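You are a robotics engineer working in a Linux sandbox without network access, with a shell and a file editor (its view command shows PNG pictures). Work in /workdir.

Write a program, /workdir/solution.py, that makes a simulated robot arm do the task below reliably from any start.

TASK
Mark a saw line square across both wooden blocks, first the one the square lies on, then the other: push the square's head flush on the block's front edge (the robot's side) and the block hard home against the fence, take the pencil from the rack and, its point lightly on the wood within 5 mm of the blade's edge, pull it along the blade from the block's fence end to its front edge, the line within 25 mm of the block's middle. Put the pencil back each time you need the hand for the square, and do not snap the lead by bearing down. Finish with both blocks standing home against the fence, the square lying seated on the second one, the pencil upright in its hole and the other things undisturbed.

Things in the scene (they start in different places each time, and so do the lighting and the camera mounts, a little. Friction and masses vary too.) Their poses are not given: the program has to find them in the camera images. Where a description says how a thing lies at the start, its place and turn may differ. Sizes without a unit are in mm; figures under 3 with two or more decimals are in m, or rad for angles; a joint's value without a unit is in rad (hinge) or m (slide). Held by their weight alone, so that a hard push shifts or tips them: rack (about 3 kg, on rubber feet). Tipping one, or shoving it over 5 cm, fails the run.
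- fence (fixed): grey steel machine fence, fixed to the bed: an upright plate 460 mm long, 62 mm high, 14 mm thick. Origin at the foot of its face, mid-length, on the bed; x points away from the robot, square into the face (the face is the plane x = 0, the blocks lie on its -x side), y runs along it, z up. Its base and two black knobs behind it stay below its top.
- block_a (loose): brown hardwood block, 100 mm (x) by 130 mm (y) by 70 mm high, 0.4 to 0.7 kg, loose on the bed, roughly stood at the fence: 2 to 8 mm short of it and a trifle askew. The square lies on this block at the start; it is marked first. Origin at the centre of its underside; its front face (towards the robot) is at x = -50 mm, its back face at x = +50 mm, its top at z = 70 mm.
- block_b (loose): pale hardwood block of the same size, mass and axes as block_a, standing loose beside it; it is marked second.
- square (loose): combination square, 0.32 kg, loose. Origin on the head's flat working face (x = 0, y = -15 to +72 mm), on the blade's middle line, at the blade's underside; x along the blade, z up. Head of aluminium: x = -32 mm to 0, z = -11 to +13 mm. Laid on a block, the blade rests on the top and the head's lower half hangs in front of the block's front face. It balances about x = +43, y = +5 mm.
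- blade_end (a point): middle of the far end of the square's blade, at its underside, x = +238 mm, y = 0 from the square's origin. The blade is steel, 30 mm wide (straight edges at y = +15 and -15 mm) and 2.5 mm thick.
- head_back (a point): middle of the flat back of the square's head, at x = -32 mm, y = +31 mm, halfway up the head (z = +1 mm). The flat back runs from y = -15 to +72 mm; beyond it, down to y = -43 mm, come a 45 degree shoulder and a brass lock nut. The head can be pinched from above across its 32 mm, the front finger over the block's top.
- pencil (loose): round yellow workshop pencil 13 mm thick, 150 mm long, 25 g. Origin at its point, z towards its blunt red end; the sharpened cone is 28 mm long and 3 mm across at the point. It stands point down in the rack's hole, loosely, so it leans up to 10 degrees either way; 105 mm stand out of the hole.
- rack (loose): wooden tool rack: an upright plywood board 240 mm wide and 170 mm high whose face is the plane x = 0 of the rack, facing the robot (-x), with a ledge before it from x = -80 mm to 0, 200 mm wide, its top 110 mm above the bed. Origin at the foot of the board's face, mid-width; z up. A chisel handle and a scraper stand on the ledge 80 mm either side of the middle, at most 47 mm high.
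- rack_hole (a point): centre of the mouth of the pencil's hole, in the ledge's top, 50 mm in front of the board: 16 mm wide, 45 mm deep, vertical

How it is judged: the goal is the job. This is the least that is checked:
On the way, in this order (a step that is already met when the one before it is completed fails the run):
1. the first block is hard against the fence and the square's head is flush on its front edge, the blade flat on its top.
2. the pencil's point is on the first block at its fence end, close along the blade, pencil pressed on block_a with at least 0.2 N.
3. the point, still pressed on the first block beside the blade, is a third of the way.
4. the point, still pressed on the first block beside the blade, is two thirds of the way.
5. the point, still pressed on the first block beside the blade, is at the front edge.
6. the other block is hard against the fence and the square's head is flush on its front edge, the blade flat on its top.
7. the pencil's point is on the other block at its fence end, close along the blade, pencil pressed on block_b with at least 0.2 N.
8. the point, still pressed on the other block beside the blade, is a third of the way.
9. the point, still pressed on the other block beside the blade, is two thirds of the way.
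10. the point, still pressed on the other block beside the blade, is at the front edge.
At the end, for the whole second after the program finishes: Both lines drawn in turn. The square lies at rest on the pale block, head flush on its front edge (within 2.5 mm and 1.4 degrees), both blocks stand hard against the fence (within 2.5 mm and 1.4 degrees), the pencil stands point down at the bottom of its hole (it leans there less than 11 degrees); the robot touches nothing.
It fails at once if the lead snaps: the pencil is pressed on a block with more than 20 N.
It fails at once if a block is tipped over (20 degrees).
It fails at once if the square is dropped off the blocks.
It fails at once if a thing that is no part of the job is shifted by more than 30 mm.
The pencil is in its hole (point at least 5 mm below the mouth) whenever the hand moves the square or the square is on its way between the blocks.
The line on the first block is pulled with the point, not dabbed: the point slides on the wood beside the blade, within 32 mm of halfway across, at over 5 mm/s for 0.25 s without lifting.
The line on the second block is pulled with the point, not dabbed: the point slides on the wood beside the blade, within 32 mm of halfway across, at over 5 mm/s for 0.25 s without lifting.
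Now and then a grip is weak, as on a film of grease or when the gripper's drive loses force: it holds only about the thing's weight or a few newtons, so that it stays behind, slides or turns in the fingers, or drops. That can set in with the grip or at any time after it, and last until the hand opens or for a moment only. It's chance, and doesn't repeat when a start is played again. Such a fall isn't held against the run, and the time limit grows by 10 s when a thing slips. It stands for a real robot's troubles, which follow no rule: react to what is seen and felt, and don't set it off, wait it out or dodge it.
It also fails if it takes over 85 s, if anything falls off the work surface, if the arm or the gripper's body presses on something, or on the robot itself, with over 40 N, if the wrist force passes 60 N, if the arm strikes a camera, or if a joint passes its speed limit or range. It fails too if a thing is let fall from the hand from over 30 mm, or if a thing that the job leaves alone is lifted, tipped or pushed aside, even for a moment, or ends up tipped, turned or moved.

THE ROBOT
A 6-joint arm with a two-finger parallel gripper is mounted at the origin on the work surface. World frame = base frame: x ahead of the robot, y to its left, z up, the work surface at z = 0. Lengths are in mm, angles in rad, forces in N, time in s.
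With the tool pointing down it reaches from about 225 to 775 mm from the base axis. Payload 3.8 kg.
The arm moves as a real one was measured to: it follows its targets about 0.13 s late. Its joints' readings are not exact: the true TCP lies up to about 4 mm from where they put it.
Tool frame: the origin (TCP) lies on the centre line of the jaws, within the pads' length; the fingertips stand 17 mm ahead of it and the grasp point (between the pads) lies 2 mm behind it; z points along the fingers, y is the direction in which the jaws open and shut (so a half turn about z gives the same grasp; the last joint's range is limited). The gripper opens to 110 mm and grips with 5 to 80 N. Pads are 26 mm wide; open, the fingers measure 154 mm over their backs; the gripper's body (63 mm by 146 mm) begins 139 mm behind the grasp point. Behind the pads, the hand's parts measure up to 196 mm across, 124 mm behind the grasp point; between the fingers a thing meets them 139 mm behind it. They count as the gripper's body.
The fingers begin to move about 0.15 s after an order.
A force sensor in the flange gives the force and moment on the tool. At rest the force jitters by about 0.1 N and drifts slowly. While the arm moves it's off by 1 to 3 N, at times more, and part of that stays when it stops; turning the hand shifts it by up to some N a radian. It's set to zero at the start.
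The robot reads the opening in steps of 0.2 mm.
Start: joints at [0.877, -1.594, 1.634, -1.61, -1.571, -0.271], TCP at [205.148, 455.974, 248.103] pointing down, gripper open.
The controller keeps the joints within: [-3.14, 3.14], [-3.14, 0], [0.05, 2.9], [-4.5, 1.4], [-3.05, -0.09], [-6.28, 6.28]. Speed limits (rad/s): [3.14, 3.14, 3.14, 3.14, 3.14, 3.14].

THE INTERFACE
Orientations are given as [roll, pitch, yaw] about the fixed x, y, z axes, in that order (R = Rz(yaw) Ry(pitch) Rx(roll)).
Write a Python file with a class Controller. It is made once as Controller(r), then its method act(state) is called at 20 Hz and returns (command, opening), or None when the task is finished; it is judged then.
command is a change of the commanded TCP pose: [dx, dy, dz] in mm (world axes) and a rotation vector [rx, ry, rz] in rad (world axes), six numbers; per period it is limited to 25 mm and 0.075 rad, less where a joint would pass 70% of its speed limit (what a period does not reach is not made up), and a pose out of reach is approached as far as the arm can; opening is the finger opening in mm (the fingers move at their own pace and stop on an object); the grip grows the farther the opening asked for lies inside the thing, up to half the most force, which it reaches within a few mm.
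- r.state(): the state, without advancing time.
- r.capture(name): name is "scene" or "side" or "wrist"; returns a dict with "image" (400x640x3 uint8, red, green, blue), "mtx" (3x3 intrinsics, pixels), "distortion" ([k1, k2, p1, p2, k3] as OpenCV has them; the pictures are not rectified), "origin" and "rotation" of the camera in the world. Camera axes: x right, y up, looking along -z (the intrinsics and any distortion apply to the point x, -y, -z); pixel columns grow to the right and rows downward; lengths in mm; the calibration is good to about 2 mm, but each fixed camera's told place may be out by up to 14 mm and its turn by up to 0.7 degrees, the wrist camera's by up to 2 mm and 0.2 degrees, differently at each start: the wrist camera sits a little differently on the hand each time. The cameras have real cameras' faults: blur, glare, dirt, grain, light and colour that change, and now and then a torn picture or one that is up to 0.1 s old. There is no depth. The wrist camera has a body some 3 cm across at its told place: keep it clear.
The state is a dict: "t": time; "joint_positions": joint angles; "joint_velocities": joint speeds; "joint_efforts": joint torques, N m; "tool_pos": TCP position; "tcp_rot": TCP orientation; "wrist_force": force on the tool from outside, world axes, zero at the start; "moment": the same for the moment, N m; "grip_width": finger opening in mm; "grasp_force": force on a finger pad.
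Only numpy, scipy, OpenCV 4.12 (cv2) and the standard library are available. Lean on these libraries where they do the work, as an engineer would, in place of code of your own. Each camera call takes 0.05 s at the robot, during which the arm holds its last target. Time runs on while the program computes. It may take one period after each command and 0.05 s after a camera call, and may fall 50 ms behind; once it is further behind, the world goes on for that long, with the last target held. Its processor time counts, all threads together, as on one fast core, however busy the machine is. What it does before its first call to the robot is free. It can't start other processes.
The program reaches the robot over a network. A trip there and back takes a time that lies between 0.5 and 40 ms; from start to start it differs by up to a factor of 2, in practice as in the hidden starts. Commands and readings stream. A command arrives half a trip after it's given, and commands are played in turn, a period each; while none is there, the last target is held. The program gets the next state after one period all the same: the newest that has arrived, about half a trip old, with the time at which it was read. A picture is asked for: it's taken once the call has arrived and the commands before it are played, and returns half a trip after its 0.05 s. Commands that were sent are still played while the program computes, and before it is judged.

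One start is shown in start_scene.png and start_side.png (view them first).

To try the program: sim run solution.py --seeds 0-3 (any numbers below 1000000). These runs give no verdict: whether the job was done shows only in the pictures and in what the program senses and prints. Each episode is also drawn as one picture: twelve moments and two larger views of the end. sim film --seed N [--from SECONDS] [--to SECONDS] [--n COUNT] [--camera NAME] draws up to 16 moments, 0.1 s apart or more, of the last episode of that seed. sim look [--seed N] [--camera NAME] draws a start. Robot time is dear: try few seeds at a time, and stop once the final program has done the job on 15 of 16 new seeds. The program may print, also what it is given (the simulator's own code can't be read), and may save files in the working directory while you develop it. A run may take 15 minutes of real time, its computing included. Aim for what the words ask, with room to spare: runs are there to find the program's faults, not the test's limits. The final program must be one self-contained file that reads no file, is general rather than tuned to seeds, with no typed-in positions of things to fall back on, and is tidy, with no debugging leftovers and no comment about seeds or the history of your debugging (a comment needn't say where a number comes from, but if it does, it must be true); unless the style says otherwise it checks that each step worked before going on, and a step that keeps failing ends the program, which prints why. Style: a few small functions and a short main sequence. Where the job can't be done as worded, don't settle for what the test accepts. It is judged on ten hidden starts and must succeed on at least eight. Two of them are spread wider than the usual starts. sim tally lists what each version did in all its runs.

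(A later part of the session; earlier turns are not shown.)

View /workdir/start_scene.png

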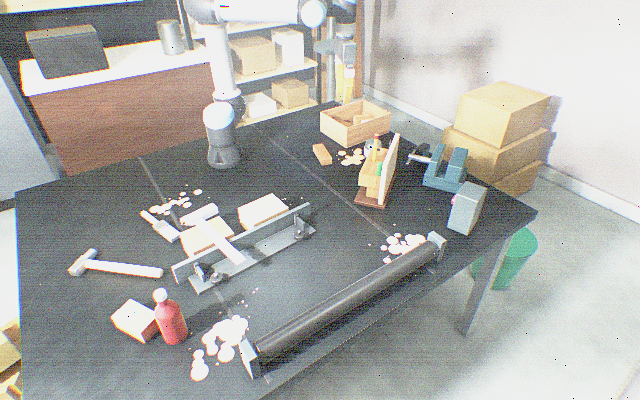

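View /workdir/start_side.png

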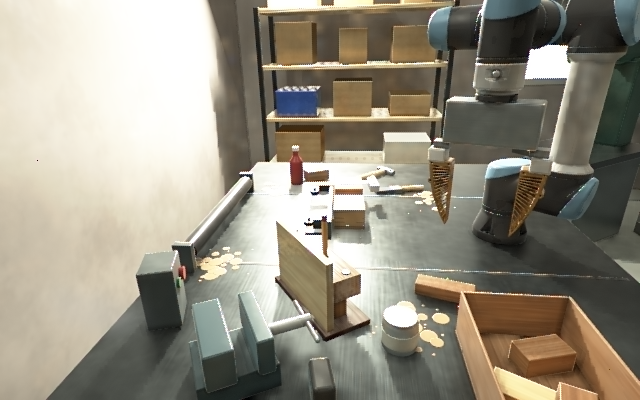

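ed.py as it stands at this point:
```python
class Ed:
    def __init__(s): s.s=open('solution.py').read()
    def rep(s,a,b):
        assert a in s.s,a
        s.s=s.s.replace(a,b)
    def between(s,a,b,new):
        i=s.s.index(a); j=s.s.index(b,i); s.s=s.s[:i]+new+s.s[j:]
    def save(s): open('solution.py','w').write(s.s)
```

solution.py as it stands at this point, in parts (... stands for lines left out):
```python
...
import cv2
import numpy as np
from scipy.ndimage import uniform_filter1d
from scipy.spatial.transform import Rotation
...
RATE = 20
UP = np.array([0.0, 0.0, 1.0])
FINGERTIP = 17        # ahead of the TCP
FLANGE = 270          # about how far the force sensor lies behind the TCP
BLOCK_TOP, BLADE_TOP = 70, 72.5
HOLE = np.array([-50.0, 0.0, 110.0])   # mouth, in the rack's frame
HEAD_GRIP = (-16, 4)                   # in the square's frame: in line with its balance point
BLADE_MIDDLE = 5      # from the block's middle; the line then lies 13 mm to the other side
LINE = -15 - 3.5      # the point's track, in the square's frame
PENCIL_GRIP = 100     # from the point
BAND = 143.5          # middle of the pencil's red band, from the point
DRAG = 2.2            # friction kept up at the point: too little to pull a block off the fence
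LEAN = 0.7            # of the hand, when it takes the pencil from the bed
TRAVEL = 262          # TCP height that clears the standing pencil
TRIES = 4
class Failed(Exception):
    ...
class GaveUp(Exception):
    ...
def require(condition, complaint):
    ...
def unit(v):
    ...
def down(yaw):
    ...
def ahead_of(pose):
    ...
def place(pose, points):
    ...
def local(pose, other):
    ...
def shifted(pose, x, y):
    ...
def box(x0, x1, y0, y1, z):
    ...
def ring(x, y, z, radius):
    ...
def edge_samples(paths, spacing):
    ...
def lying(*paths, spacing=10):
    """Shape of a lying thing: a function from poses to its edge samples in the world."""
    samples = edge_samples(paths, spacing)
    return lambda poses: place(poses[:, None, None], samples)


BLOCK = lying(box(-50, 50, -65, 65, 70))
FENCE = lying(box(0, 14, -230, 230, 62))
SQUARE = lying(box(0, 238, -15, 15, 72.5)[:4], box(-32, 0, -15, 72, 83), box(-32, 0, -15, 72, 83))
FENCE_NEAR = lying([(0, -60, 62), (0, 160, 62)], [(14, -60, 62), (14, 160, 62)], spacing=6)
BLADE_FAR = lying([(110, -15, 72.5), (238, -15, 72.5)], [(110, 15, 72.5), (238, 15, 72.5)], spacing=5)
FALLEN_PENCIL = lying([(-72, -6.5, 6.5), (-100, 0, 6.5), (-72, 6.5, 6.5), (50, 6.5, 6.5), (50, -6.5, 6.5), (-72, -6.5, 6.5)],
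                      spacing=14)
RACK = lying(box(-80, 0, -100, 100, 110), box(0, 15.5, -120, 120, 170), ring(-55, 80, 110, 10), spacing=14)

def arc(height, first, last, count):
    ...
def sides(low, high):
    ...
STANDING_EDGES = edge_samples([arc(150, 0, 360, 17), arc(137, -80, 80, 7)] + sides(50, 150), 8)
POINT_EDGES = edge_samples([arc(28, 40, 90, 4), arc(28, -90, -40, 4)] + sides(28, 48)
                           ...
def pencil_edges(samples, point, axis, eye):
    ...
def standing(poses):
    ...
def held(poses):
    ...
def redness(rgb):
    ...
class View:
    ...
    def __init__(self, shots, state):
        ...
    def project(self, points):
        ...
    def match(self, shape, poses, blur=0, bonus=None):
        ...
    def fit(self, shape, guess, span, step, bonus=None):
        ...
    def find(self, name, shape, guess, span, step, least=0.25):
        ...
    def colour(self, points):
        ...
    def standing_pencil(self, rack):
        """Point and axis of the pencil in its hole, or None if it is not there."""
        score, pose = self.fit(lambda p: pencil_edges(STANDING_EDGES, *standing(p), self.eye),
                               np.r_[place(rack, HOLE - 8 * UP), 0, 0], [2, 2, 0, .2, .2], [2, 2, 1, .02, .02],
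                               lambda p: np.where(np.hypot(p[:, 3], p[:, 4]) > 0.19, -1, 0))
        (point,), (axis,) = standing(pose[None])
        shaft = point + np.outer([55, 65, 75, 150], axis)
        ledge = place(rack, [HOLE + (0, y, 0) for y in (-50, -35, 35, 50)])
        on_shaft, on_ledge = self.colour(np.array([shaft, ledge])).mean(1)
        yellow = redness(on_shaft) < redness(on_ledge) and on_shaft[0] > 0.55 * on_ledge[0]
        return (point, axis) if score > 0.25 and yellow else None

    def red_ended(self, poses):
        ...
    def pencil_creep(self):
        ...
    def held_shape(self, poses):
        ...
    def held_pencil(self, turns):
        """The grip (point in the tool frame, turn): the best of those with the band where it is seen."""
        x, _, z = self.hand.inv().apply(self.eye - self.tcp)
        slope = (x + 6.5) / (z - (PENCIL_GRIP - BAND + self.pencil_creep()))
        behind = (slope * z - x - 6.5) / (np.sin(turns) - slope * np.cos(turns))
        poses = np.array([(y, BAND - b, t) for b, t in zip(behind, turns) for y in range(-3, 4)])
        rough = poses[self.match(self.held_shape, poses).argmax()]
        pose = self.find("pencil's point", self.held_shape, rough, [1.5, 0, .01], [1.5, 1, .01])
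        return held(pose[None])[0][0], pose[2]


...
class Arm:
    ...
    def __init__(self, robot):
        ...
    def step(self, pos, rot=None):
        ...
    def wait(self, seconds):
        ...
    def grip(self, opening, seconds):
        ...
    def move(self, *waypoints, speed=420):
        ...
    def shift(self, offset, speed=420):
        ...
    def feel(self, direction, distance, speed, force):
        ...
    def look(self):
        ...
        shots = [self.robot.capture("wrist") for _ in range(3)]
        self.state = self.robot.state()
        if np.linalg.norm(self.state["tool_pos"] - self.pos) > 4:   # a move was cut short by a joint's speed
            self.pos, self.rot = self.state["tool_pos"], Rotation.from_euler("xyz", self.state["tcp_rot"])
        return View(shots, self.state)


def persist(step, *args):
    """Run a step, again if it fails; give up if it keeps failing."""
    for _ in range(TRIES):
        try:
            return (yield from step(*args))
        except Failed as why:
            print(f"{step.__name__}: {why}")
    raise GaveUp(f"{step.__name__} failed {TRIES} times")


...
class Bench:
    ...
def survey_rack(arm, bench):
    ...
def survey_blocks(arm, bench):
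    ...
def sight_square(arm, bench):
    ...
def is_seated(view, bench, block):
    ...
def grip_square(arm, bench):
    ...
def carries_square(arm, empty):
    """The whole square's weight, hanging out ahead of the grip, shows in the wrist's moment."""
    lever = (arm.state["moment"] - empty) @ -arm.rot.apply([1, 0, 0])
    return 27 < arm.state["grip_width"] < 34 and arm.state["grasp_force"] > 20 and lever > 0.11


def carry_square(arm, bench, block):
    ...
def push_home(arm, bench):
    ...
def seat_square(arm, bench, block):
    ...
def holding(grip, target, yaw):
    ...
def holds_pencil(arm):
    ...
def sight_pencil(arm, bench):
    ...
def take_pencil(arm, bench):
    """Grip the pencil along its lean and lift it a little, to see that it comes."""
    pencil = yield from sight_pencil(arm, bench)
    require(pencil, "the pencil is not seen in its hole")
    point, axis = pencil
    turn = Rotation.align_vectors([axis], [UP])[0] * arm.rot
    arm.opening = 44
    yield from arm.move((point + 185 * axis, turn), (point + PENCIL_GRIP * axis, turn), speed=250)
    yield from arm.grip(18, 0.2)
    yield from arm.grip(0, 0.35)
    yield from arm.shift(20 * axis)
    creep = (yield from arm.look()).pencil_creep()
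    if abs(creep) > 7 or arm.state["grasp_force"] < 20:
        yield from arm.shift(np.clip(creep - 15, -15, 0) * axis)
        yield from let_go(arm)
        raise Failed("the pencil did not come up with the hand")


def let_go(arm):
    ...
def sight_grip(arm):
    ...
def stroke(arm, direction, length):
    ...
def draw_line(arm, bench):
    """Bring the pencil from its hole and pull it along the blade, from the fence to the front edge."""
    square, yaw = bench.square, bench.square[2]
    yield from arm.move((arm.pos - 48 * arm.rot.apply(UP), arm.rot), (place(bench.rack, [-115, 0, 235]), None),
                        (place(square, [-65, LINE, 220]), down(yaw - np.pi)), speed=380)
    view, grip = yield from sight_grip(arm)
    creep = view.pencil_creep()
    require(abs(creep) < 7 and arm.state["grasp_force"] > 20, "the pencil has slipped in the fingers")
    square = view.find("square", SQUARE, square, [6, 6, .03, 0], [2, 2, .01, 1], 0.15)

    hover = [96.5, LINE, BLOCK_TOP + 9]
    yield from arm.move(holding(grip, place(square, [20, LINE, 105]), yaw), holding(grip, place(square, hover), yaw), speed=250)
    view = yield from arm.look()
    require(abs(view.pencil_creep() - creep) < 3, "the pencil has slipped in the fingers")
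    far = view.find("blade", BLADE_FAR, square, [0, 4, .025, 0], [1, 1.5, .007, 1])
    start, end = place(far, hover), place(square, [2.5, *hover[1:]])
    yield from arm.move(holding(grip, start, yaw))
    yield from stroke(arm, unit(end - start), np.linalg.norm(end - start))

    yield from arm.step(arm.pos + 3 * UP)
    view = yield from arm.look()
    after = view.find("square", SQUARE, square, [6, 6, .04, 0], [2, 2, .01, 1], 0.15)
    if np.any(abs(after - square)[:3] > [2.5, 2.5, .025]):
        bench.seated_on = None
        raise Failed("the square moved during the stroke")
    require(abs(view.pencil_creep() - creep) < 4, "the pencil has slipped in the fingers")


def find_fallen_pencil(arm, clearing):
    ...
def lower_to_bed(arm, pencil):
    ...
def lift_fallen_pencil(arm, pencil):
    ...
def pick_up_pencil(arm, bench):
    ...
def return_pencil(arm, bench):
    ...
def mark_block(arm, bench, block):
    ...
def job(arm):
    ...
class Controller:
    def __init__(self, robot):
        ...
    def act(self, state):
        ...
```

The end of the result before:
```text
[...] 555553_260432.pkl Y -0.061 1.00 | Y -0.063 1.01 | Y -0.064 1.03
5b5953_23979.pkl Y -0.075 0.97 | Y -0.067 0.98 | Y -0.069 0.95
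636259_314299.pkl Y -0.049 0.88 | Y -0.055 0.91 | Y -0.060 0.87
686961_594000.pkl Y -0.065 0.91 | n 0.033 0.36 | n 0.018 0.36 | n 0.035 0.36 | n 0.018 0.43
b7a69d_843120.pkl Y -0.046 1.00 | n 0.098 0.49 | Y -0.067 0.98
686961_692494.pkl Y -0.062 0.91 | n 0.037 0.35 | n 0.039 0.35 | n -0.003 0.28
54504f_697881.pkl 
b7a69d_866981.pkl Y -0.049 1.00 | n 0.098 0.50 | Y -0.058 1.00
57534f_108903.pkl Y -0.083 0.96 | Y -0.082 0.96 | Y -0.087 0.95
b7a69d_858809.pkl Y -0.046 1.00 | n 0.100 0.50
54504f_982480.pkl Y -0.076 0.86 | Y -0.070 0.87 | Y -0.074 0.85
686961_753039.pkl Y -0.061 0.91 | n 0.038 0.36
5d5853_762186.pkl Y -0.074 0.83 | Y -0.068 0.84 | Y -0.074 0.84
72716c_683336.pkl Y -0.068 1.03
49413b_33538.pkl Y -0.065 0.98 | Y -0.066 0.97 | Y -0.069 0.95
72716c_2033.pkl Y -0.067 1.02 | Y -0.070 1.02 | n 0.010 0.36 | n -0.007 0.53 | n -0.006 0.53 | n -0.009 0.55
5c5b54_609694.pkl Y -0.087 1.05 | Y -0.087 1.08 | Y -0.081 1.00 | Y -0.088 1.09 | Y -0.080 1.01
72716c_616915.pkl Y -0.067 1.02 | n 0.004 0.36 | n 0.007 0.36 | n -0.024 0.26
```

```bash
cd /workdir; python3 - <<'E'
from ed import Ed
e=Ed()
e.rep("redness(on_shaft) < redness(on_ledge) and on_shaft[0] > 0.55 * on_ledge[0]","redness(on_shaft) < redness(on_ledge) - 0.015 and on_shaft[0] > 0.67 * on_ledge[0]")
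e.rep("[1.5, 0, .01], [1.5, 1, .01])","[1.5, 0, .01], [1.5, 1, .01], 0.12)")
e.rep("[0, 4, .025, 0], [1, 1.5, .007, 1])","[0, 4, .025, 0], [1, 1.5, .007, 1], 0.15)")
e.rep('''27 < arm.state["grip_width"] < 34 and arm.state["grasp_force"] > 20 and lever > 0.11''','''28 < arm.state["grip_width"] < 34 and grips_firmly(arm) and lever > 0.11''')
e.rep('''arm.state["grasp_force"] > 20''','grips_firmly(arm)')
e.rep('''arm.state["grasp_force"] < 20''','not grips_firmly(arm)')
e.rep('''def persist(''','''def grips_firmly(arm):
    return arm.state["grasp_force"] > 32


def persist(''')
e.rep('''SQUARE = lying(box(0, 238, -15, 15, 72.5)[:4], box(-32, 0, -15, 72, 83), box(-32, 0, -15, 72, 83))''','''HEAD = box(-32, 0, -15, 72, 83)
SQUARE = lying(box(0, 238, -15, 15, 72.5)[:4], HEAD, HEAD)   # the head counts double against the long blade''')
e.save()
E
awk 'length>120{print FILENAME": "FNR": "length}' solution.py; cat solution.py
```

```text
solution.py: 104: 125
solution.py: 439: 125
solution.py: 529: 128
"""Mark a square line across two blocks with a combination square and a pencil.

Things are found by fitting their known edges to wrist-camera pictures; contacts are found by force.
A lying thing's pose is (x, y, yaw, z offset). Steps are generators of commands, one per period.
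"""
import cv2
import numpy as np
from scipy.ndimage import uniform_filter1d
from scipy.spatial.transform import Rotation

cv2.setNumThreads(1)

RATE = 20
UP = np.array([0.0, 0.0, 1.0])
FINGERTIP = 17        # ahead of the TCP
FLANGE = 270          # about how far the force sensor lies behind the TCP
BLOCK_TOP, BLADE_TOP = 70, 72.5
HOLE = np.array([-50.0, 0.0, 110.0])   # mouth, in the rack's frame
HEAD_GRIP = (-16, 4)                   # in the square's frame: in line with its balance point
BLADE_MIDDLE = 5      # from the block's middle; the line then lies 13 mm to the other side
LINE = -15 - 3.5      # the point's track, in the square's frame
PENCIL_GRIP = 100     # from the point
BAND = 143.5          # middle of the pencil's red band, from the point
DRAG = 2.2            # friction kept up at the point: too little to pull a block off the fence
LEAN = 0.7            # of the hand, when it takes the pencil from the bed
TRAVEL = 262          # TCP height that clears the standing pencil
TRIES = 4


class Failed(Exception):
    """A step did not work and may be tried again."""


class GaveUp(Exception):
    """The job cannot go on."""


def require(condition, complaint):
    if not condition:
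        raise Failed(complaint)


# ---------------------------------------------------------------- geometry

def unit(v):
    return v / np.linalg.norm(v, axis=-1, keepdims=True)


def down(yaw):
    return Rotation.from_euler("xyz", [np.pi, 0, yaw])


def ahead_of(pose):
    return np.array([np.cos(pose[2]), np.sin(pose[2]), 0])


def place(pose, points):
    """World position of points given in a lying thing's frame."""
    x, y, yaw, z = np.moveaxis(np.asarray(pose, float), -1, 0)
    u, v, w = np.moveaxis(np.asarray(points, float), -1, 0)
    c, s = np.cos(yaw), np.sin(yaw)
    return np.stack([x + c * u - s * v, y + s * u + c * v, z + w], -1)


def local(pose, other):
    """(x, y) of another pose's origin in a lying thing's frame."""
    return place([0, 0, -pose[2], 0], np.r_[(other - pose)[:2], 0])[:2]


def shifted(pose, x, y):
    return np.r_[place(pose, [x, y, 0])[:2], pose[2:]]


def box(x0, x1, y0, y1, z):
    return [(x0, y0, z), (x1, y0, z), (x1, y1, z), (x0, y1, z), (x0, y0, z)]


def ring(x, y, z, radius):
    return [(x + radius * np.cos(a), y + radius * np.sin(a), z) for a in np.linspace(0, 2 * np.pi, 11)]


def edge_samples(paths, spacing):
    """Pairs of points, 1 mm apart, spread along polylines."""
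    pairs = []
    for path in paths:
        for a, b in zip(np.array(path[:-1], float), np.array(path[1:], float)):
            n = max(1, round(np.linalg.norm(b - a) / spacing))
            pairs += [(p, p + unit(b - a)) for p in a + np.outer((np.arange(n) + 0.5) / n, b - a)]
    return np.array(pairs)


def lying(*paths, spacing=10):
    """Shape of a lying thing: a function from poses to its edge samples in the world."""
    samples = edge_samples(paths, spacing)
    return lambda poses: place(poses[:, None, None], samples)


BLOCK = lying(box(-50, 50, -65, 65, 70))
FENCE = lying(box(0, 14, -230, 230, 62))
HEAD = box(-32, 0, -15, 72, 83)
SQUARE = lying(box(0, 238, -15, 15, 72.5)[:4], HEAD, HEAD)   # the head counts double against the long blade
FENCE_NEAR = lying([(0, -60, 62), (0, 160, 62)], [(14, -60, 62), (14, 160, 62)], spacing=6)
BLADE_FAR = lying([(110, -15, 72.5), (238, -15, 72.5)], [(110, 15, 72.5), (238, 15, 72.5)], spacing=5)
FALLEN_PENCIL = lying([(-72, -6.5, 6.5), (-100, 0, 6.5), (-72, 6.5, 6.5), (50, 6.5, 6.5), (50, -6.5, 6.5), (-72, -6.5, 6.5)],
                      spacing=14)
RACK = lying(box(-80, 0, -100, 100, 110), box(0, 15.5, -120, 120, 170), ring(-55, 80, 110, 10), spacing=14)


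def arc(height, first, last, count):
    return [(6.5 * np.cos(a), 6.5 * np.sin(a), height) for a in np.radians(np.linspace(first, last, count))]


def sides(low, high):
    return [[(0, y, low), (0, y, high)] for y in (-6.5, 6.5)]


# The pencil's edges, z along it and x towards the camera.
STANDING_EDGES = edge_samples([arc(150, 0, 360, 17), arc(137, -80, 80, 7)] + sides(50, 150), 8)
POINT_EDGES = edge_samples([arc(28, 40, 90, 4), arc(28, -90, -40, 4)] + sides(28, 48)
                           + [[(0.7, 0.7 * s, 0), (4.6, 4.6 * s, 28)] for s in (-1, 1)], 5)


def pencil_edges(samples, point, axis, eye):
    across = unit(np.cross(axis, eye - point))
    frame = np.stack([np.cross(across, axis), across, axis], 1)
    return point[:, None, None] + np.einsum("mki,nij->nmkj", samples, frame, optimize=True)


def standing(poses):
    """Point and axis of the pencil in its hole, from (pivot x, y, z, slope x, y)."""
    axis = unit(np.c_[poses[:, 3:], np.ones(len(poses))])
    return poses[:, :3] - 37 * axis, axis


def held(poses):
    """Point and axis of the pencil in the tool frame, from (y, length sticking out, turn)."""
    y, length, turn = poses.T
    axis = -np.c_[np.sin(turn), 0 * turn, np.cos(turn)]
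    return np.outer(y, [0, 1, 0]) - length[:, None] * axis, axis


# ---------------------------------------------------------------- vision

def redness(rgb):
    """Positive for red, negative for yellow."""
    return rgb @ [1, -2, 1] / (rgb.sum(-1) + 30)


class View:
    """A wrist picture as a field of edge directions, with the fingers blanked out."""

    def __init__(self, shots, state):
        shot = shots[-1]
        self.mtx, self.eye = shot["mtx"], shot["origin"]
        self.axes = Rotation.from_euler("xyz", shot["rotation"]).as_matrix() * [1, -1, -1]
        self.tcp, self.hand = state["tool_pos"], Rotation.from_euler("xyz", state["tcp_rot"])
        a, b, c = (s["image"] for s in shots)
        median = np.maximum(np.minimum(a, b), np.minimum(np.maximum(a, b), c))
        self.image = cv2.undistort(median, self.mtx, shot["distortion"])
        smooth = cv2.GaussianBlur(np.sqrt(self.image.astype(np.float32) + 10), (0, 0), 0.9)
        gx, gy = cv2.Sobel(smooth, -1, 1, 0, scale=1 / 8), cv2.Sobel(smooth, -1, 0, 1, scale=1 / 8)
        xx, yy, xy = (np.einsum("ijk,ijk->ij", p, q) for p, q in ((gx, gx), (gy, gy), (gx, gy)))
        size = np.sqrt(xx + yy) + 1e-6
        field = np.dstack([yy - xx, -2 * xy]) / (size * (size + 0.6))[..., None]
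        for side in (-1, 1):
            finger = [(x * s, side * (state["grip_width"] / 2 + y), z) for s in (-1, 1)
                      for x, y, z in ((13, 2, 18), (13, 5, 18), (22, 2, -120), (22, 60, -120))]
            corners = self.project(self.hand.apply(finger) + self.tcp).astype(np.int32)
            cv2.fillConvexPoly(field, cv2.convexHull(corners), (0, 0))
        self.fields = [field] + [cv2.GaussianBlur(field, (0, 0), sigma) for sigma in (1.5, 3)]

    def project(self, points):
        p = (points - self.eye).reshape(-1, 3) @ self.axes @ self.mtx.T
        return (p[:, :2] / p[:, 2:]).astype(np.float32).reshape(*points.shape[:-1], 2)

    def match(self, shape, poses, blur=0, bonus=None):
        """For each pose, how well the shape's edges lie along the picture's (1 at best)."""
        pixels = self.project(shape(poses))
        dx, dy = np.moveaxis(pixels[:, :, 1] - pixels[:, :, 0], -1, 0)
        f = cv2.remap(self.fields[blur], pixels[:, :, 0].copy(), None, cv2.INTER_LINEAR if blur else cv2.INTER_CUBIC)
        along = (f[..., 0] * (dx * dx - dy * dy) + f[..., 1] * 2 * dx * dy) / (dx * dx + dy * dy + 1e-9)
        return along.mean(1) + (bonus(poses) if bonus else 0)

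    def fit(self, shape, guess, span, step, bonus=None):
        """Best (match, pose) within guess +- span: a grid search, then ever finer sampling."""
        guess, span, step = (np.array(v, float) for v in (guess, span, step))
        grid = np.meshgrid(*[np.arange(-n, n + 1) for n in (span // step).astype(int)])
        poses = guess + np.stack(grid, -1).reshape(-1, len(guess)) * step
        scores = np.concatenate([self.match(shape, p, 2, bonus) for p in np.array_split(poses, len(poses) // 500 + 1)])
        rng = np.random.default_rng(0)
        for keep, spread, blur in ((30, .5, 1), (20, .3, 1), (15, .2, 0), (10, .12, 0), (8, .06, 0), (5, .03, 0)):
            best = poses[np.argsort(-scores)[:keep]]
            near = rng.choice(best, 300) + rng.normal(size=(300, len(guess))) * step * spread
            poses = np.clip(np.vstack([best, near]), guess - span, guess + span)
            scores = self.match(shape, poses, blur, bonus)
        return scores.max(), poses[scores.argmax()]

    def find(self, name, shape, guess, span, step, least=0.25):
        score, pose = self.fit(shape, guess, span, step)
        require(score > least, f"the {name} is not seen")
        return pose

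    def colour(self, points):
        return cv2.remap(self.image, self.project(points), None, cv2.INTER_LINEAR).astype(float)

    def standing_pencil(self, rack):
        """Point and axis of the pencil in its hole, or None if it is not there."""
        score, pose = self.fit(lambda p: pencil_edges(STANDING_EDGES, *standing(p), self.eye),
                               np.r_[place(rack, HOLE - 8 * UP), 0, 0], [2, 2, 0, .2, .2], [2, 2, 1, .02, .02],
                               lambda p: np.where(np.hypot(p[:, 3], p[:, 4]) > 0.19, -1, 0))
        (point,), (axis,) = standing(pose[None])
        shaft = point + np.outer([55, 65, 75, 150], axis)
        ledge = place(rack, [HOLE + (0, y, 0) for y in (-50, -35, 35, 50)])
        on_shaft, on_ledge = self.colour(np.array([shaft, ledge])).mean(1)
        yellow = redness(on_shaft) < redness(on_ledge) - 0.015 and on_shaft[0] > 0.67 * on_ledge[0]
        return (point, axis) if score > 0.25 and yellow else None

    def red_ended(self, poses):
        """Credit for a fallen pencil's pose that has the red band at the end of a yellow shaft."""
        red = redness(self.colour(place(poses[:, None], [(x, 0, 10) for x in (BAND - PENCIL_GRIP, 25, -15, -55)])))
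        return np.clip(red[:, 0] - red[:, 1:].max(1), 0, 0.25) * 2

    def pencil_creep(self):
        """How far the held pencil's red band seems to have slid from its proper place."""
        slides = np.arange(-60, 60, 0.5)
        strip = [(-6.5, y, PENCIL_GRIP - BAND + s) for s in slides for y in range(-4, 5)]
        red = redness(self.colour((self.hand.apply(strip) + self.tcp).reshape(len(slides), -1, 3))).mean(1)
        contrast = np.convolve(red, np.repeat([-1, 1, -1], [12, 24, 12]) / 24, "valid")
        return slides[contrast.argmax() + 24]

    def held_shape(self, poses):
        point, axis = held(poses)
        return pencil_edges(POINT_EDGES, self.hand.apply(point) + self.tcp, self.hand.apply(axis), self.eye)

    def held_pencil(self, turns):
        """The grip (point in the tool frame, turn): the best of those with the band where it is seen."""
        x, _, z = self.hand.inv().apply(self.eye - self.tcp)
        slope = (x + 6.5) / (z - (PENCIL_GRIP - BAND + self.pencil_creep()))
        behind = (slope * z - x - 6.5) / (np.sin(turns) - slope * np.cos(turns))
        poses = np.array([(y, BAND - b, t) for b, t in zip(behind, turns) for y in range(-3, 4)])
        rough = poses[self.match(self.held_shape, poses).argmax()]
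        pose = self.find("pencil's point", self.held_shape, rough, [1.5, 0, .01], [1.5, 1, .01], 0.12)
        return held(pose[None])[0][0], pose[2]


# ---------------------------------------------------------------- motion

class Arm:
    """The commanded pose and opening, the latest state, and the moves built on them."""

    def __init__(self, robot):
        self.robot, self.state = robot, robot.state()
        self.pos = np.array(self.state["tool_pos"])
        self.rot = Rotation.from_euler("xyz", self.state["tcp_rot"])
        self.opening = 110

    def step(self, pos, rot=None):
        rot = self.rot if rot is None else rot
        command = np.r_[pos - self.pos, (rot * self.rot.inv()).as_rotvec()]
        self.pos, self.rot = np.array(pos), rot
        yield command, self.opening

    def wait(self, seconds):
        for _ in range(round(seconds * RATE)):
            yield from self.step(self.pos)

    def grip(self, opening, seconds):
        self.opening = opening
        yield from self.wait(seconds)

    def move(self, *waypoints, speed=420):
        """Pass through (position, orientation) waypoints, rounding the corners; None: turn evenly."""
        start = self.rot
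        places = np.array([self.pos] + [p for p, _ in waypoints])
        along = np.r_[0, np.cumsum(np.linalg.norm(np.diff(places, axis=0), axis=1) + 1e-6)]
        given = [0] + [i + 1 for i, (_, r) in enumerate(waypoints) if r is not None]
        turns = np.array([np.zeros(3)] + [(r * start.inv()).as_rotvec() for _, r in waypoints if r is not None])
        turns = np.array([np.interp(along, along[given], t) for t in turns.T]).T
        wrist = turns - np.outer(np.arctan2(places[:, 1], places[:, 0]), UP)
        legs = np.max([np.diff(along) / speed, np.linalg.norm(np.diff(turns, axis=0), axis=1) / 1.35,
                       np.linalg.norm(np.diff(wrist, axis=0), axis=1) / 1.8], axis=0)
        times = np.r_[0, np.cumsum(legs)] * RATE
        ticks = np.arange(-1, np.ceil(times[-1]) + 3)
        path = np.array([np.interp(ticks, times, k) for k in np.c_[places, turns].T])
        for q in uniform_filter1d(path, 5, mode="nearest").T:
            yield from self.step(q[:3], Rotation.from_rotvec(q[3:]) * start)

    def shift(self, offset, speed=420):
        yield from self.move((self.pos + offset, self.rot), speed=speed)

    def feel(self, direction, distance, speed, force):
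        """Advance until something resists with the given force; False if nothing does."""
        free = self.state["wrist_force"]
        count = int(np.ceil(distance / speed * RATE))
        for _ in range(count):
            if (free - self.state["wrist_force"]) @ direction > force:
                return True
            yield from self.step(self.pos + direction * distance / count)
        return False

    def look(self):
        """Come to rest and take three pictures, whose median is free of tears."""
        yield from self.wait(0.2)
        shots = [self.robot.capture("wrist") for _ in range(3)]
        self.state = self.robot.state()
        if np.linalg.norm(self.state["tool_pos"] - self.pos) > 4:   # a move was cut short by a joint's speed
            self.pos, self.rot = self.state["tool_pos"], Rotation.from_euler("xyz", self.state["tcp_rot"])
        return View(shots, self.state)


def grips_firmly(arm):
    return arm.state["grasp_force"] > 32


def persist(step, *args):
    """Run a step, again if it fails; give up if it keeps failing."""
    for _ in range(TRIES):
        try:
            return (yield from step(*args))
        except Failed as why:
< truncated lines 324-325 >
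...e__} failed {TRIES} times")


# ---------------------------------------------------------------- finding things

class Bench:
    """What is known of the things: their poses, and the height error of the arm's readings."""
    rack = fence = blocks = square = None
    seated_on = None
    level = 0.0


def survey_rack(arm, bench):
    height = max(400, arm.pos[2] + 50)
    yield from arm.move(([440, 345, height], down(0.7 - np.pi)))
    view = yield from arm.look()
    bench.rack = view.find("rack", RACK, [500, 380, .7, 0], [180, 200, .56, 0], [10, 10, .07, 1], 0.35)


def survey_blocks(arm, bench):
    yield from arm.move(([470, -50, arm.pos[2] + 20], down(np.pi)))
    view = yield from arm.look()
    one = view.find("block", BLOCK, [510, -50, 0, 0], [160, 360, .4, 0], [8, 8, .08, 1], 0.4)
    score, other = max((view.fit(BLOCK, shifted(one, 0, y), [25, 100, .12, 0], [6, 6, .06, 1]) for y in (-235, 235)),
                       key=lambda f: f[0])
    require(score > 0.35, "the second block is not seen")
    middle = shifted((one + other) / 2, 55, 0)
    bench.fence = view.find("fence", FENCE, middle, [12, 48, .08, 0], [3, 8, .015, 1])
    fits = [view.fit(SQUARE, shifted(b, -70, 0), [30, 55, .45, 0], [6, 6, .04, 1]) for b in (one, other)]
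    first = int(fits[1][0] > fits[0][0])
    require(fits[first][0] > 0.3, "the square is not seen")
    bench.square, bench.blocks = fits[first][1], [(one, other)[first], (other, one)[first]]


def sight_square(arm, bench):
    """Look at the square from close above, the jaws turned for its head."""
    arm.opening = 110
    above = place(bench.square, [0, -30, 170])
    via = np.r_[arm.pos[:2], 125] if arm.pos[2] < 200 else np.r_[(arm.pos + 2 * above)[:2] / 3, TRAVEL]
    yield from arm.move((via, None), (above, down(bench.square[2] - np.pi / 2)))
    view = yield from arm.look()
    bench.square[3] = bench.level
    bench.square = view.find("square", SQUARE, bench.square, [24, 24, .2, 0], [4, 4, .025, 1])
    return view


def is_seated(view, bench, block):
    """Is the square mid-block, one block's depth from the fence and parallel to it, so flush and home?"""
    if abs(local(block, bench.square)[1] - BLADE_MIDDLE) > 20:
        return False
    block[:] = view.find("block", BLOCK, np.r_[block[:3], bench.level], [12, 12, .09, 0], [3, 3, .03, 1])
    behind = shifted(np.r_[bench.fence[:3], bench.level], 0, local(bench.fence, bench.square)[1])
    fence = view.find("fence", FENCE_NEAR, behind, [6, 0, .02, 0], [2, 1, .007, 1], 0.1)
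    return (abs(local(block, bench.square)[1] - BLADE_MIDDLE) < 8 and -local(fence, bench.square)[0] < 102.8
            and abs(bench.square[2] - bench.fence[2]) < np.radians(1))


# ---------------------------------------------------------------- the square

def grip_square(arm, bench):
    """Feel for the blade with the front finger, then pinch the head just above it."""
    turn = down(bench.square[2] - np.pi / 2)
    spot = place(bench.square, [*HEAD_GRIP, BLADE_TOP + FINGERTIP])
    yield from arm.move((spot + 30 * UP, turn), (spot + 5 * UP, turn), speed=250)
    yield from arm.wait(0.2)
    empty = arm.state["moment"]
    require((yield from arm.feel(-UP, 16, 12, 3)), "the finger did not meet the blade")
    bench.level = arm.state["tool_pos"][2] + 0.4 - BLADE_TOP - FINGERTIP
    yield from arm.step(np.r_[spot[:2], bench.level + BLADE_TOP + FINGERTIP + 1.5])
    yield from arm.wait(0.15)
    yield from arm.grip(38, 0.25)
    yield from arm.grip(20, 0.35)
    return empty


def carries_square(arm, empty):
    """The whole square's weight, hanging out ahead of the grip, shows in the wrist's moment."""
    lever = (arm.state["moment"] - empty) @ -arm.rot.apply([1, 0, 0])
    return 28 < arm.state["grip_width"] < 34 and grips_firmly(arm) and lever > 0.11


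def carry_square(arm, bench, block):
    """Set the square down on a block, square to the fence and a little short of the front edge."""
    empty = yield from grip_square(arm, bench)
    rest, back = arm.pos, -ahead_of(bench.fence)
    yield from arm.shift(8 * UP)
    yield from arm.wait(0.25)
    if not carries_square(arm, empty):
        yield from arm.move((rest, arm.rot))
        yield from arm.grip(60, 0.4)
        raise Failed("the square did not come up with the hand")
    goal = shifted(block, -55, BLADE_MIDDLE)
    goal[2:] = bench.fence[2], 0
    spot, turn = place(goal, [*HEAD_GRIP, rest[2]]), down(goal[2] - np.pi / 2)
    clear = arm.pos + back * max(0, (spot - arm.pos) @ back + 4)
    yield from arm.move((clear, arm.rot), (spot + 8 * UP + 4 * back, turn), (spot + 8 * UP, turn), speed=250)
    yield from arm.move((spot, turn))
    yield from arm.wait(0.1)
    yield from arm.grip(39, 0.35)
    bench.square = goal


def push_home(arm, bench):
    """With the rear finger, push the loose square's head, and the block with it, against the fence."""
    forward = ahead_of(bench.fence)
    start = arm.pos
    stopped = yield from arm.feel(forward, 36, 14, 15)
    bench.square = shifted(bench.square, (arm.pos - start) @ forward - 9, 0)
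    yield from arm.shift(-7 * forward)
    require(stopped, "the push met no fence")


def seat_square(arm, bench, block):
    if is_seated((yield from sight_square(arm, bench)), bench, block):
        return
    yield from carry_square(arm, bench, block)
    yield from push_home(arm, bench)
    require(is_seated((yield from sight_square(arm, bench)), bench, block), "the square is not flush, or the block not home")


# ---------------------------------------------------------------- the pencil

def holding(grip, target, yaw):
    """Hand pose that holds the pencil upright with its point at the target."""
    point, turn = grip
    hand = down(yaw - np.pi) * Rotation.from_rotvec([0, -turn, 0])
    return target - hand.apply(point), hand


def holds_pencil(arm):
    return 2.5 < arm.state["grip_width"] < 16


def sight_pencil(arm, bench):
    """Look at the rack from above; returns the point and axis of the pencil standing in it, or None."""
    above = place(bench.rack, [-32, 0, TRAVEL])
    via = np.r_[(2 * arm.pos + above)[:2] / 3, TRAVEL]
    arm.opening = 110
    yield from arm.move((via, None), (above, down(bench.rack[2] - np.pi)))
    view = yield from arm.look()
    bench.rack[3] = bench.level
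    bench.rack = view.find("rack", RACK, bench.rack, [10, 10, .05, 0], [3, 3, .02, 1], 0.2)
    return view.standing_pencil(bench.rack)


def take_pencil(arm, bench):
    """Grip the pencil along its lean and lift it a little, to see that it comes."""
    pencil = yield from sight_pencil(arm, bench)
    require(pencil, "the pencil is not seen in its hole")
    point, axis = pencil
    turn = Rotation.align_vectors([axis], [UP])[0] * arm.rot
    arm.opening = 44
    yield from arm.move((point + 185 * axis, turn), (point + PENCIL_GRIP * axis, turn), speed=250)
    yield from arm.grip(18, 0.2)
    yield from arm.grip(0, 0.35)
    yield from arm.shift(20 * axis)
    creep = (yield from arm.look()).pencil_creep()
    if abs(creep) > 7 or not grips_firmly(arm):
        yield from arm.shift(np.clip(creep - 15, -15, 0) * axis)
        yield from let_go(arm)
        raise Failed("the pencil did not come up with the hand")


def let_go(arm):
    yield from arm.grip(40, 0.35)
    yield from arm.move((np.r_[arm.pos[:2], TRAVEL], arm.rot))


def sight_grip(arm):
    """Measure how the pencil sits in the hand; its point should be over the bare bed."""
    view = yield from arm.look()
    require(holds_pencil(arm), "the pencil has dropped from the hand")
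    slipped = abs(view.pencil_creep()) > 7
    return view, view.held_pencil(np.arange(-1.1, .1, .01) if slipped else np.arange(-.07, .07, .01))


def stroke(arm, direction, length):
    """Pull the pressed point along, holding its friction steady. True if it stayed on the wood."""
    yield from arm.wait(0.1)
    force, moment = arm.state["wrist_force"], arm.state["moment"]
    require((yield from arm.feel(-UP, 17, 8, 2)), "the point found no wood")
    surface = arm.state["tool_pos"][2]
    yield from arm.step(np.r_[arm.pos[:2], surface - 0.1])
    yield from arm.wait(0.3)
    count, drags = round(length / 45 * RATE), []
    for i in range(count + 3):
        drag = (arm.state["moment"] - moment) @ np.cross(UP, direction) * 1000 / (FLANGE + PENCIL_GRIP)
        load = max(drag, (arm.state["wrist_force"] - force)[2] / 3)
        drags.append(drag)
        require(arm.pos[2] > surface - 2, "the pencil gives way in the fingers")
        lift = 0.025 * (load - DRAG) * (i > 3)
        yield from arm.step(arm.pos + direction * length / count * (i < count) + lift * UP)
    yield from arm.wait(0.1)
    require(min(drags[6:-3]) > 0.3, "the point skipped")


def draw_line(arm, bench):
    """Bring the pencil from its hole and pull it along the blade, from the fence to the front edge."""
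    square, yaw = bench.square, bench.square[2]
    yield from arm.move((arm.pos - 48 * arm.rot.apply(UP), arm.rot), (place(bench.rack, [-115, 0, 235]), None),
                        (place(square, [-65, LINE, 220]), down(yaw - np.pi)), speed=380)
    view, grip = yield from sight_grip(arm)
    creep = view.pencil_creep()
    require(abs(creep) < 7 and grips_firmly(arm), "the pencil has slipped in the fingers")
    square = view.find("square", SQUARE, square, [6, 6, .03, 0], [2, 2, .01, 1], 0.15)

    hover = [96.5, LINE, BLOCK_TOP + 9]
    yield from arm.move(holding(grip, place(square, [20, LINE, 105]), yaw), holding(grip, place(square, hover), yaw), speed=250)
    view = yield from arm.look()
    require(abs(view.pencil_creep() - creep) < 3, "the pencil has slipped in the fingers")
    far = view.find("blade", BLADE_FAR, square, [0, 4, .025, 0], [1, 1.5, .007, 1], 0.15)
    start, end = place(far, hover), place(square, [2.5, *hover[1:]])
    yield from arm.move(holding(grip, start, yaw))
    yield from stroke(arm, unit(end - start), np.linalg.norm(end - start))

    yield from arm.step(arm.pos + 3 * UP)
    view = yield from arm.look()
    after = view.find("square", SQUARE, square, [6, 6, .04, 0], [2, 2, .01, 1], 0.15)
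    if np.any(abs(after - square)[:3] > [2.5, 2.5, .025]):
        bench.seated_on = None
        raise Failed("the square moved during the stroke")
    require(abs(view.pencil_creep() - creep) < 4, "the pencil has slipped in the fingers")


def find_fallen_pencil(arm, clearing):
    yield from arm.move((place(clearing, [0, 25, 430]), down(np.pi)))
    view = yield from arm.look()
    score, pencil = view.fit(FALLEN_PENCIL, np.r_[clearing[:2] + [70, 0], np.pi, clearing[3]], [230, 400, np.pi, 0],
                             [9, 9, .1, 1], view.red_ended)
    require(score > 0.65, "the fallen pencil is not seen")
    return pencil


def lower_to_bed(arm, pencil):
    """Bring the upright hand's fingertips down to a lying pencil; False if something is in the way."""
    yield from arm.move((place(pencil, [0, 0, 130]), down(pencil[2])), (place(pencil, [0, 0, 75]), down(pencil[2])))
    yield from arm.wait(0.15)
    blocked = yield from arm.feel(-UP, 75 - FINGERTIP - 2, 70, 8)
    yield from arm.wait(0.1)
    return not blocked


def lift_fallen_pencil(arm, pencil):
    arm.opening = 80
    yield from arm.move((place(pencil, [-45, 0, TRAVEL]), down(pencil[2])))
    view = yield from arm.look()
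    _, pencil[:] = view.fit(FALLEN_PENCIL, pencil, [30, 30, .4, 0], [5, 5, .05, 1], view.red_ended)
    arm.opening = 30
    if (yield from lower_to_bed(arm, pencil)):
        yield from arm.grip(0, 0.4)
    yield from arm.move((place(pencil, [0, 0, 130]), arm.rot))
    require(holds_pencil(arm) and grips_firmly(arm), "the fallen pencil did not come up")


def pick_up_pencil(arm, bench):
    """Lay the fallen pencil in the open and grip it anew with the hand leaning; returns that grip."""
    middle = (2 * place(bench.rack, HOLE)[:2] + bench.blocks[0][:2] + bench.blocks[1][:2]) / 4
    clearing = np.r_[middle - [160, 50], 1.5 * np.pi, bench.level]
    pencil = yield from find_fallen_pencil(arm, clearing)
    yield from persist(lift_fallen_pencil, arm, pencil)
    yield from arm.move((place(clearing, [0, 0, 150]), down((pencil[2] + clearing[2]) / 2)))
    require((yield from lower_to_bed(arm, clearing)), "there is no room to lay the pencil down")
    yield from arm.grip(20, 0.25)
    spot, hand = place(clearing, [12, 0, 20.3]), arm.rot * Rotation.from_rotvec([0, -LEAN, 0])
    yield from arm.move((arm.pos + 6 * UP, None), (spot + 3 * UP, hand), (spot, hand))
    yield from arm.grip(0, 0.5)
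    yield from arm.shift(130 * UP, speed=250)
    require(holds_pencil(arm), "the fallen pencil did not come up")
    return hand.inv().apply(place(clearing, [-PENCIL_GRIP, 0, 6.5]) - spot), LEAN - np.pi / 2


def return_pencil(arm, bench):
    """Stand the pencil in its hole, however it sits in the hand, fetching it first if it fell."""
    if holds_pencil(arm):
        yield from arm.move((np.r_[arm.pos[:2], max(arm.pos[2], 230)], arm.rot),
                            (place(bench.rack, [-150, 0, 245]), down(bench.rack[2] - np.pi)), speed=380)
        _, grip = yield from sight_grip(arm)
    elif (yield from sight_pencil(arm, bench)):
        return
    else:
        grip = yield from pick_up_pencil(arm, bench)
    yaw = bench.rack[2] - np.pi / 2 * (abs(grip[1]) > 0.3)   # a steeply leaning hand comes from the side
    front, above, mouth = (holding(grip, place(bench.rack, HOLE + d), yaw) for d in ([-85, 0, 35], 28 * UP, 7 * UP))
    yield from arm.move(front, above, mouth, speed=300)
    yield from arm.wait(0.2)
    if (yield from arm.feel(-UP, 18, 25, 6)) or (yield from arm.feel(-UP, 26, 45, 12)):
        yield from arm.move(above, front, speed=250)
        raise Failed("the pencil does not go into its hole")
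    yield from arm.wait(0.1)
    yield from let_go(arm)
    require((yield from sight_pencil(arm, bench)), "the pencil does not stand in its hole")


# ---------------------------------------------------------------- the job

def mark_block(arm, bench, block):
    if bench.seated_on is not block:
        yield from persist(seat_square, arm, bench, block)
        bench.seated_on = block
    yield from persist(take_pencil, arm, bench)
    try:
        yield from draw_line(arm, bench)
    except Failed:
        yield from persist(return_pencil, arm, bench)
        raise
    yield from persist(return_pencil, arm, bench)


def job(arm):
    bench = Bench()
    try:
        yield from persist(survey_rack, arm, bench)
        yield from persist(survey_blocks, arm, bench)
        for block in bench.blocks:
            yield from persist(mark_block, arm, bench, block)
        yield from persist(seat_square, arm, bench, bench.blocks[1])
        print("Both lines are drawn.")
    except GaveUp as why:
        print(f"Stopped: {why}")


class Controller:
    def __init__(self, robot):
        self.arm = Arm(robot)
        self.commands = job(self.arm)

    def act(self, state):
        self.arm.state = state
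        return next(self.commands, None)
```

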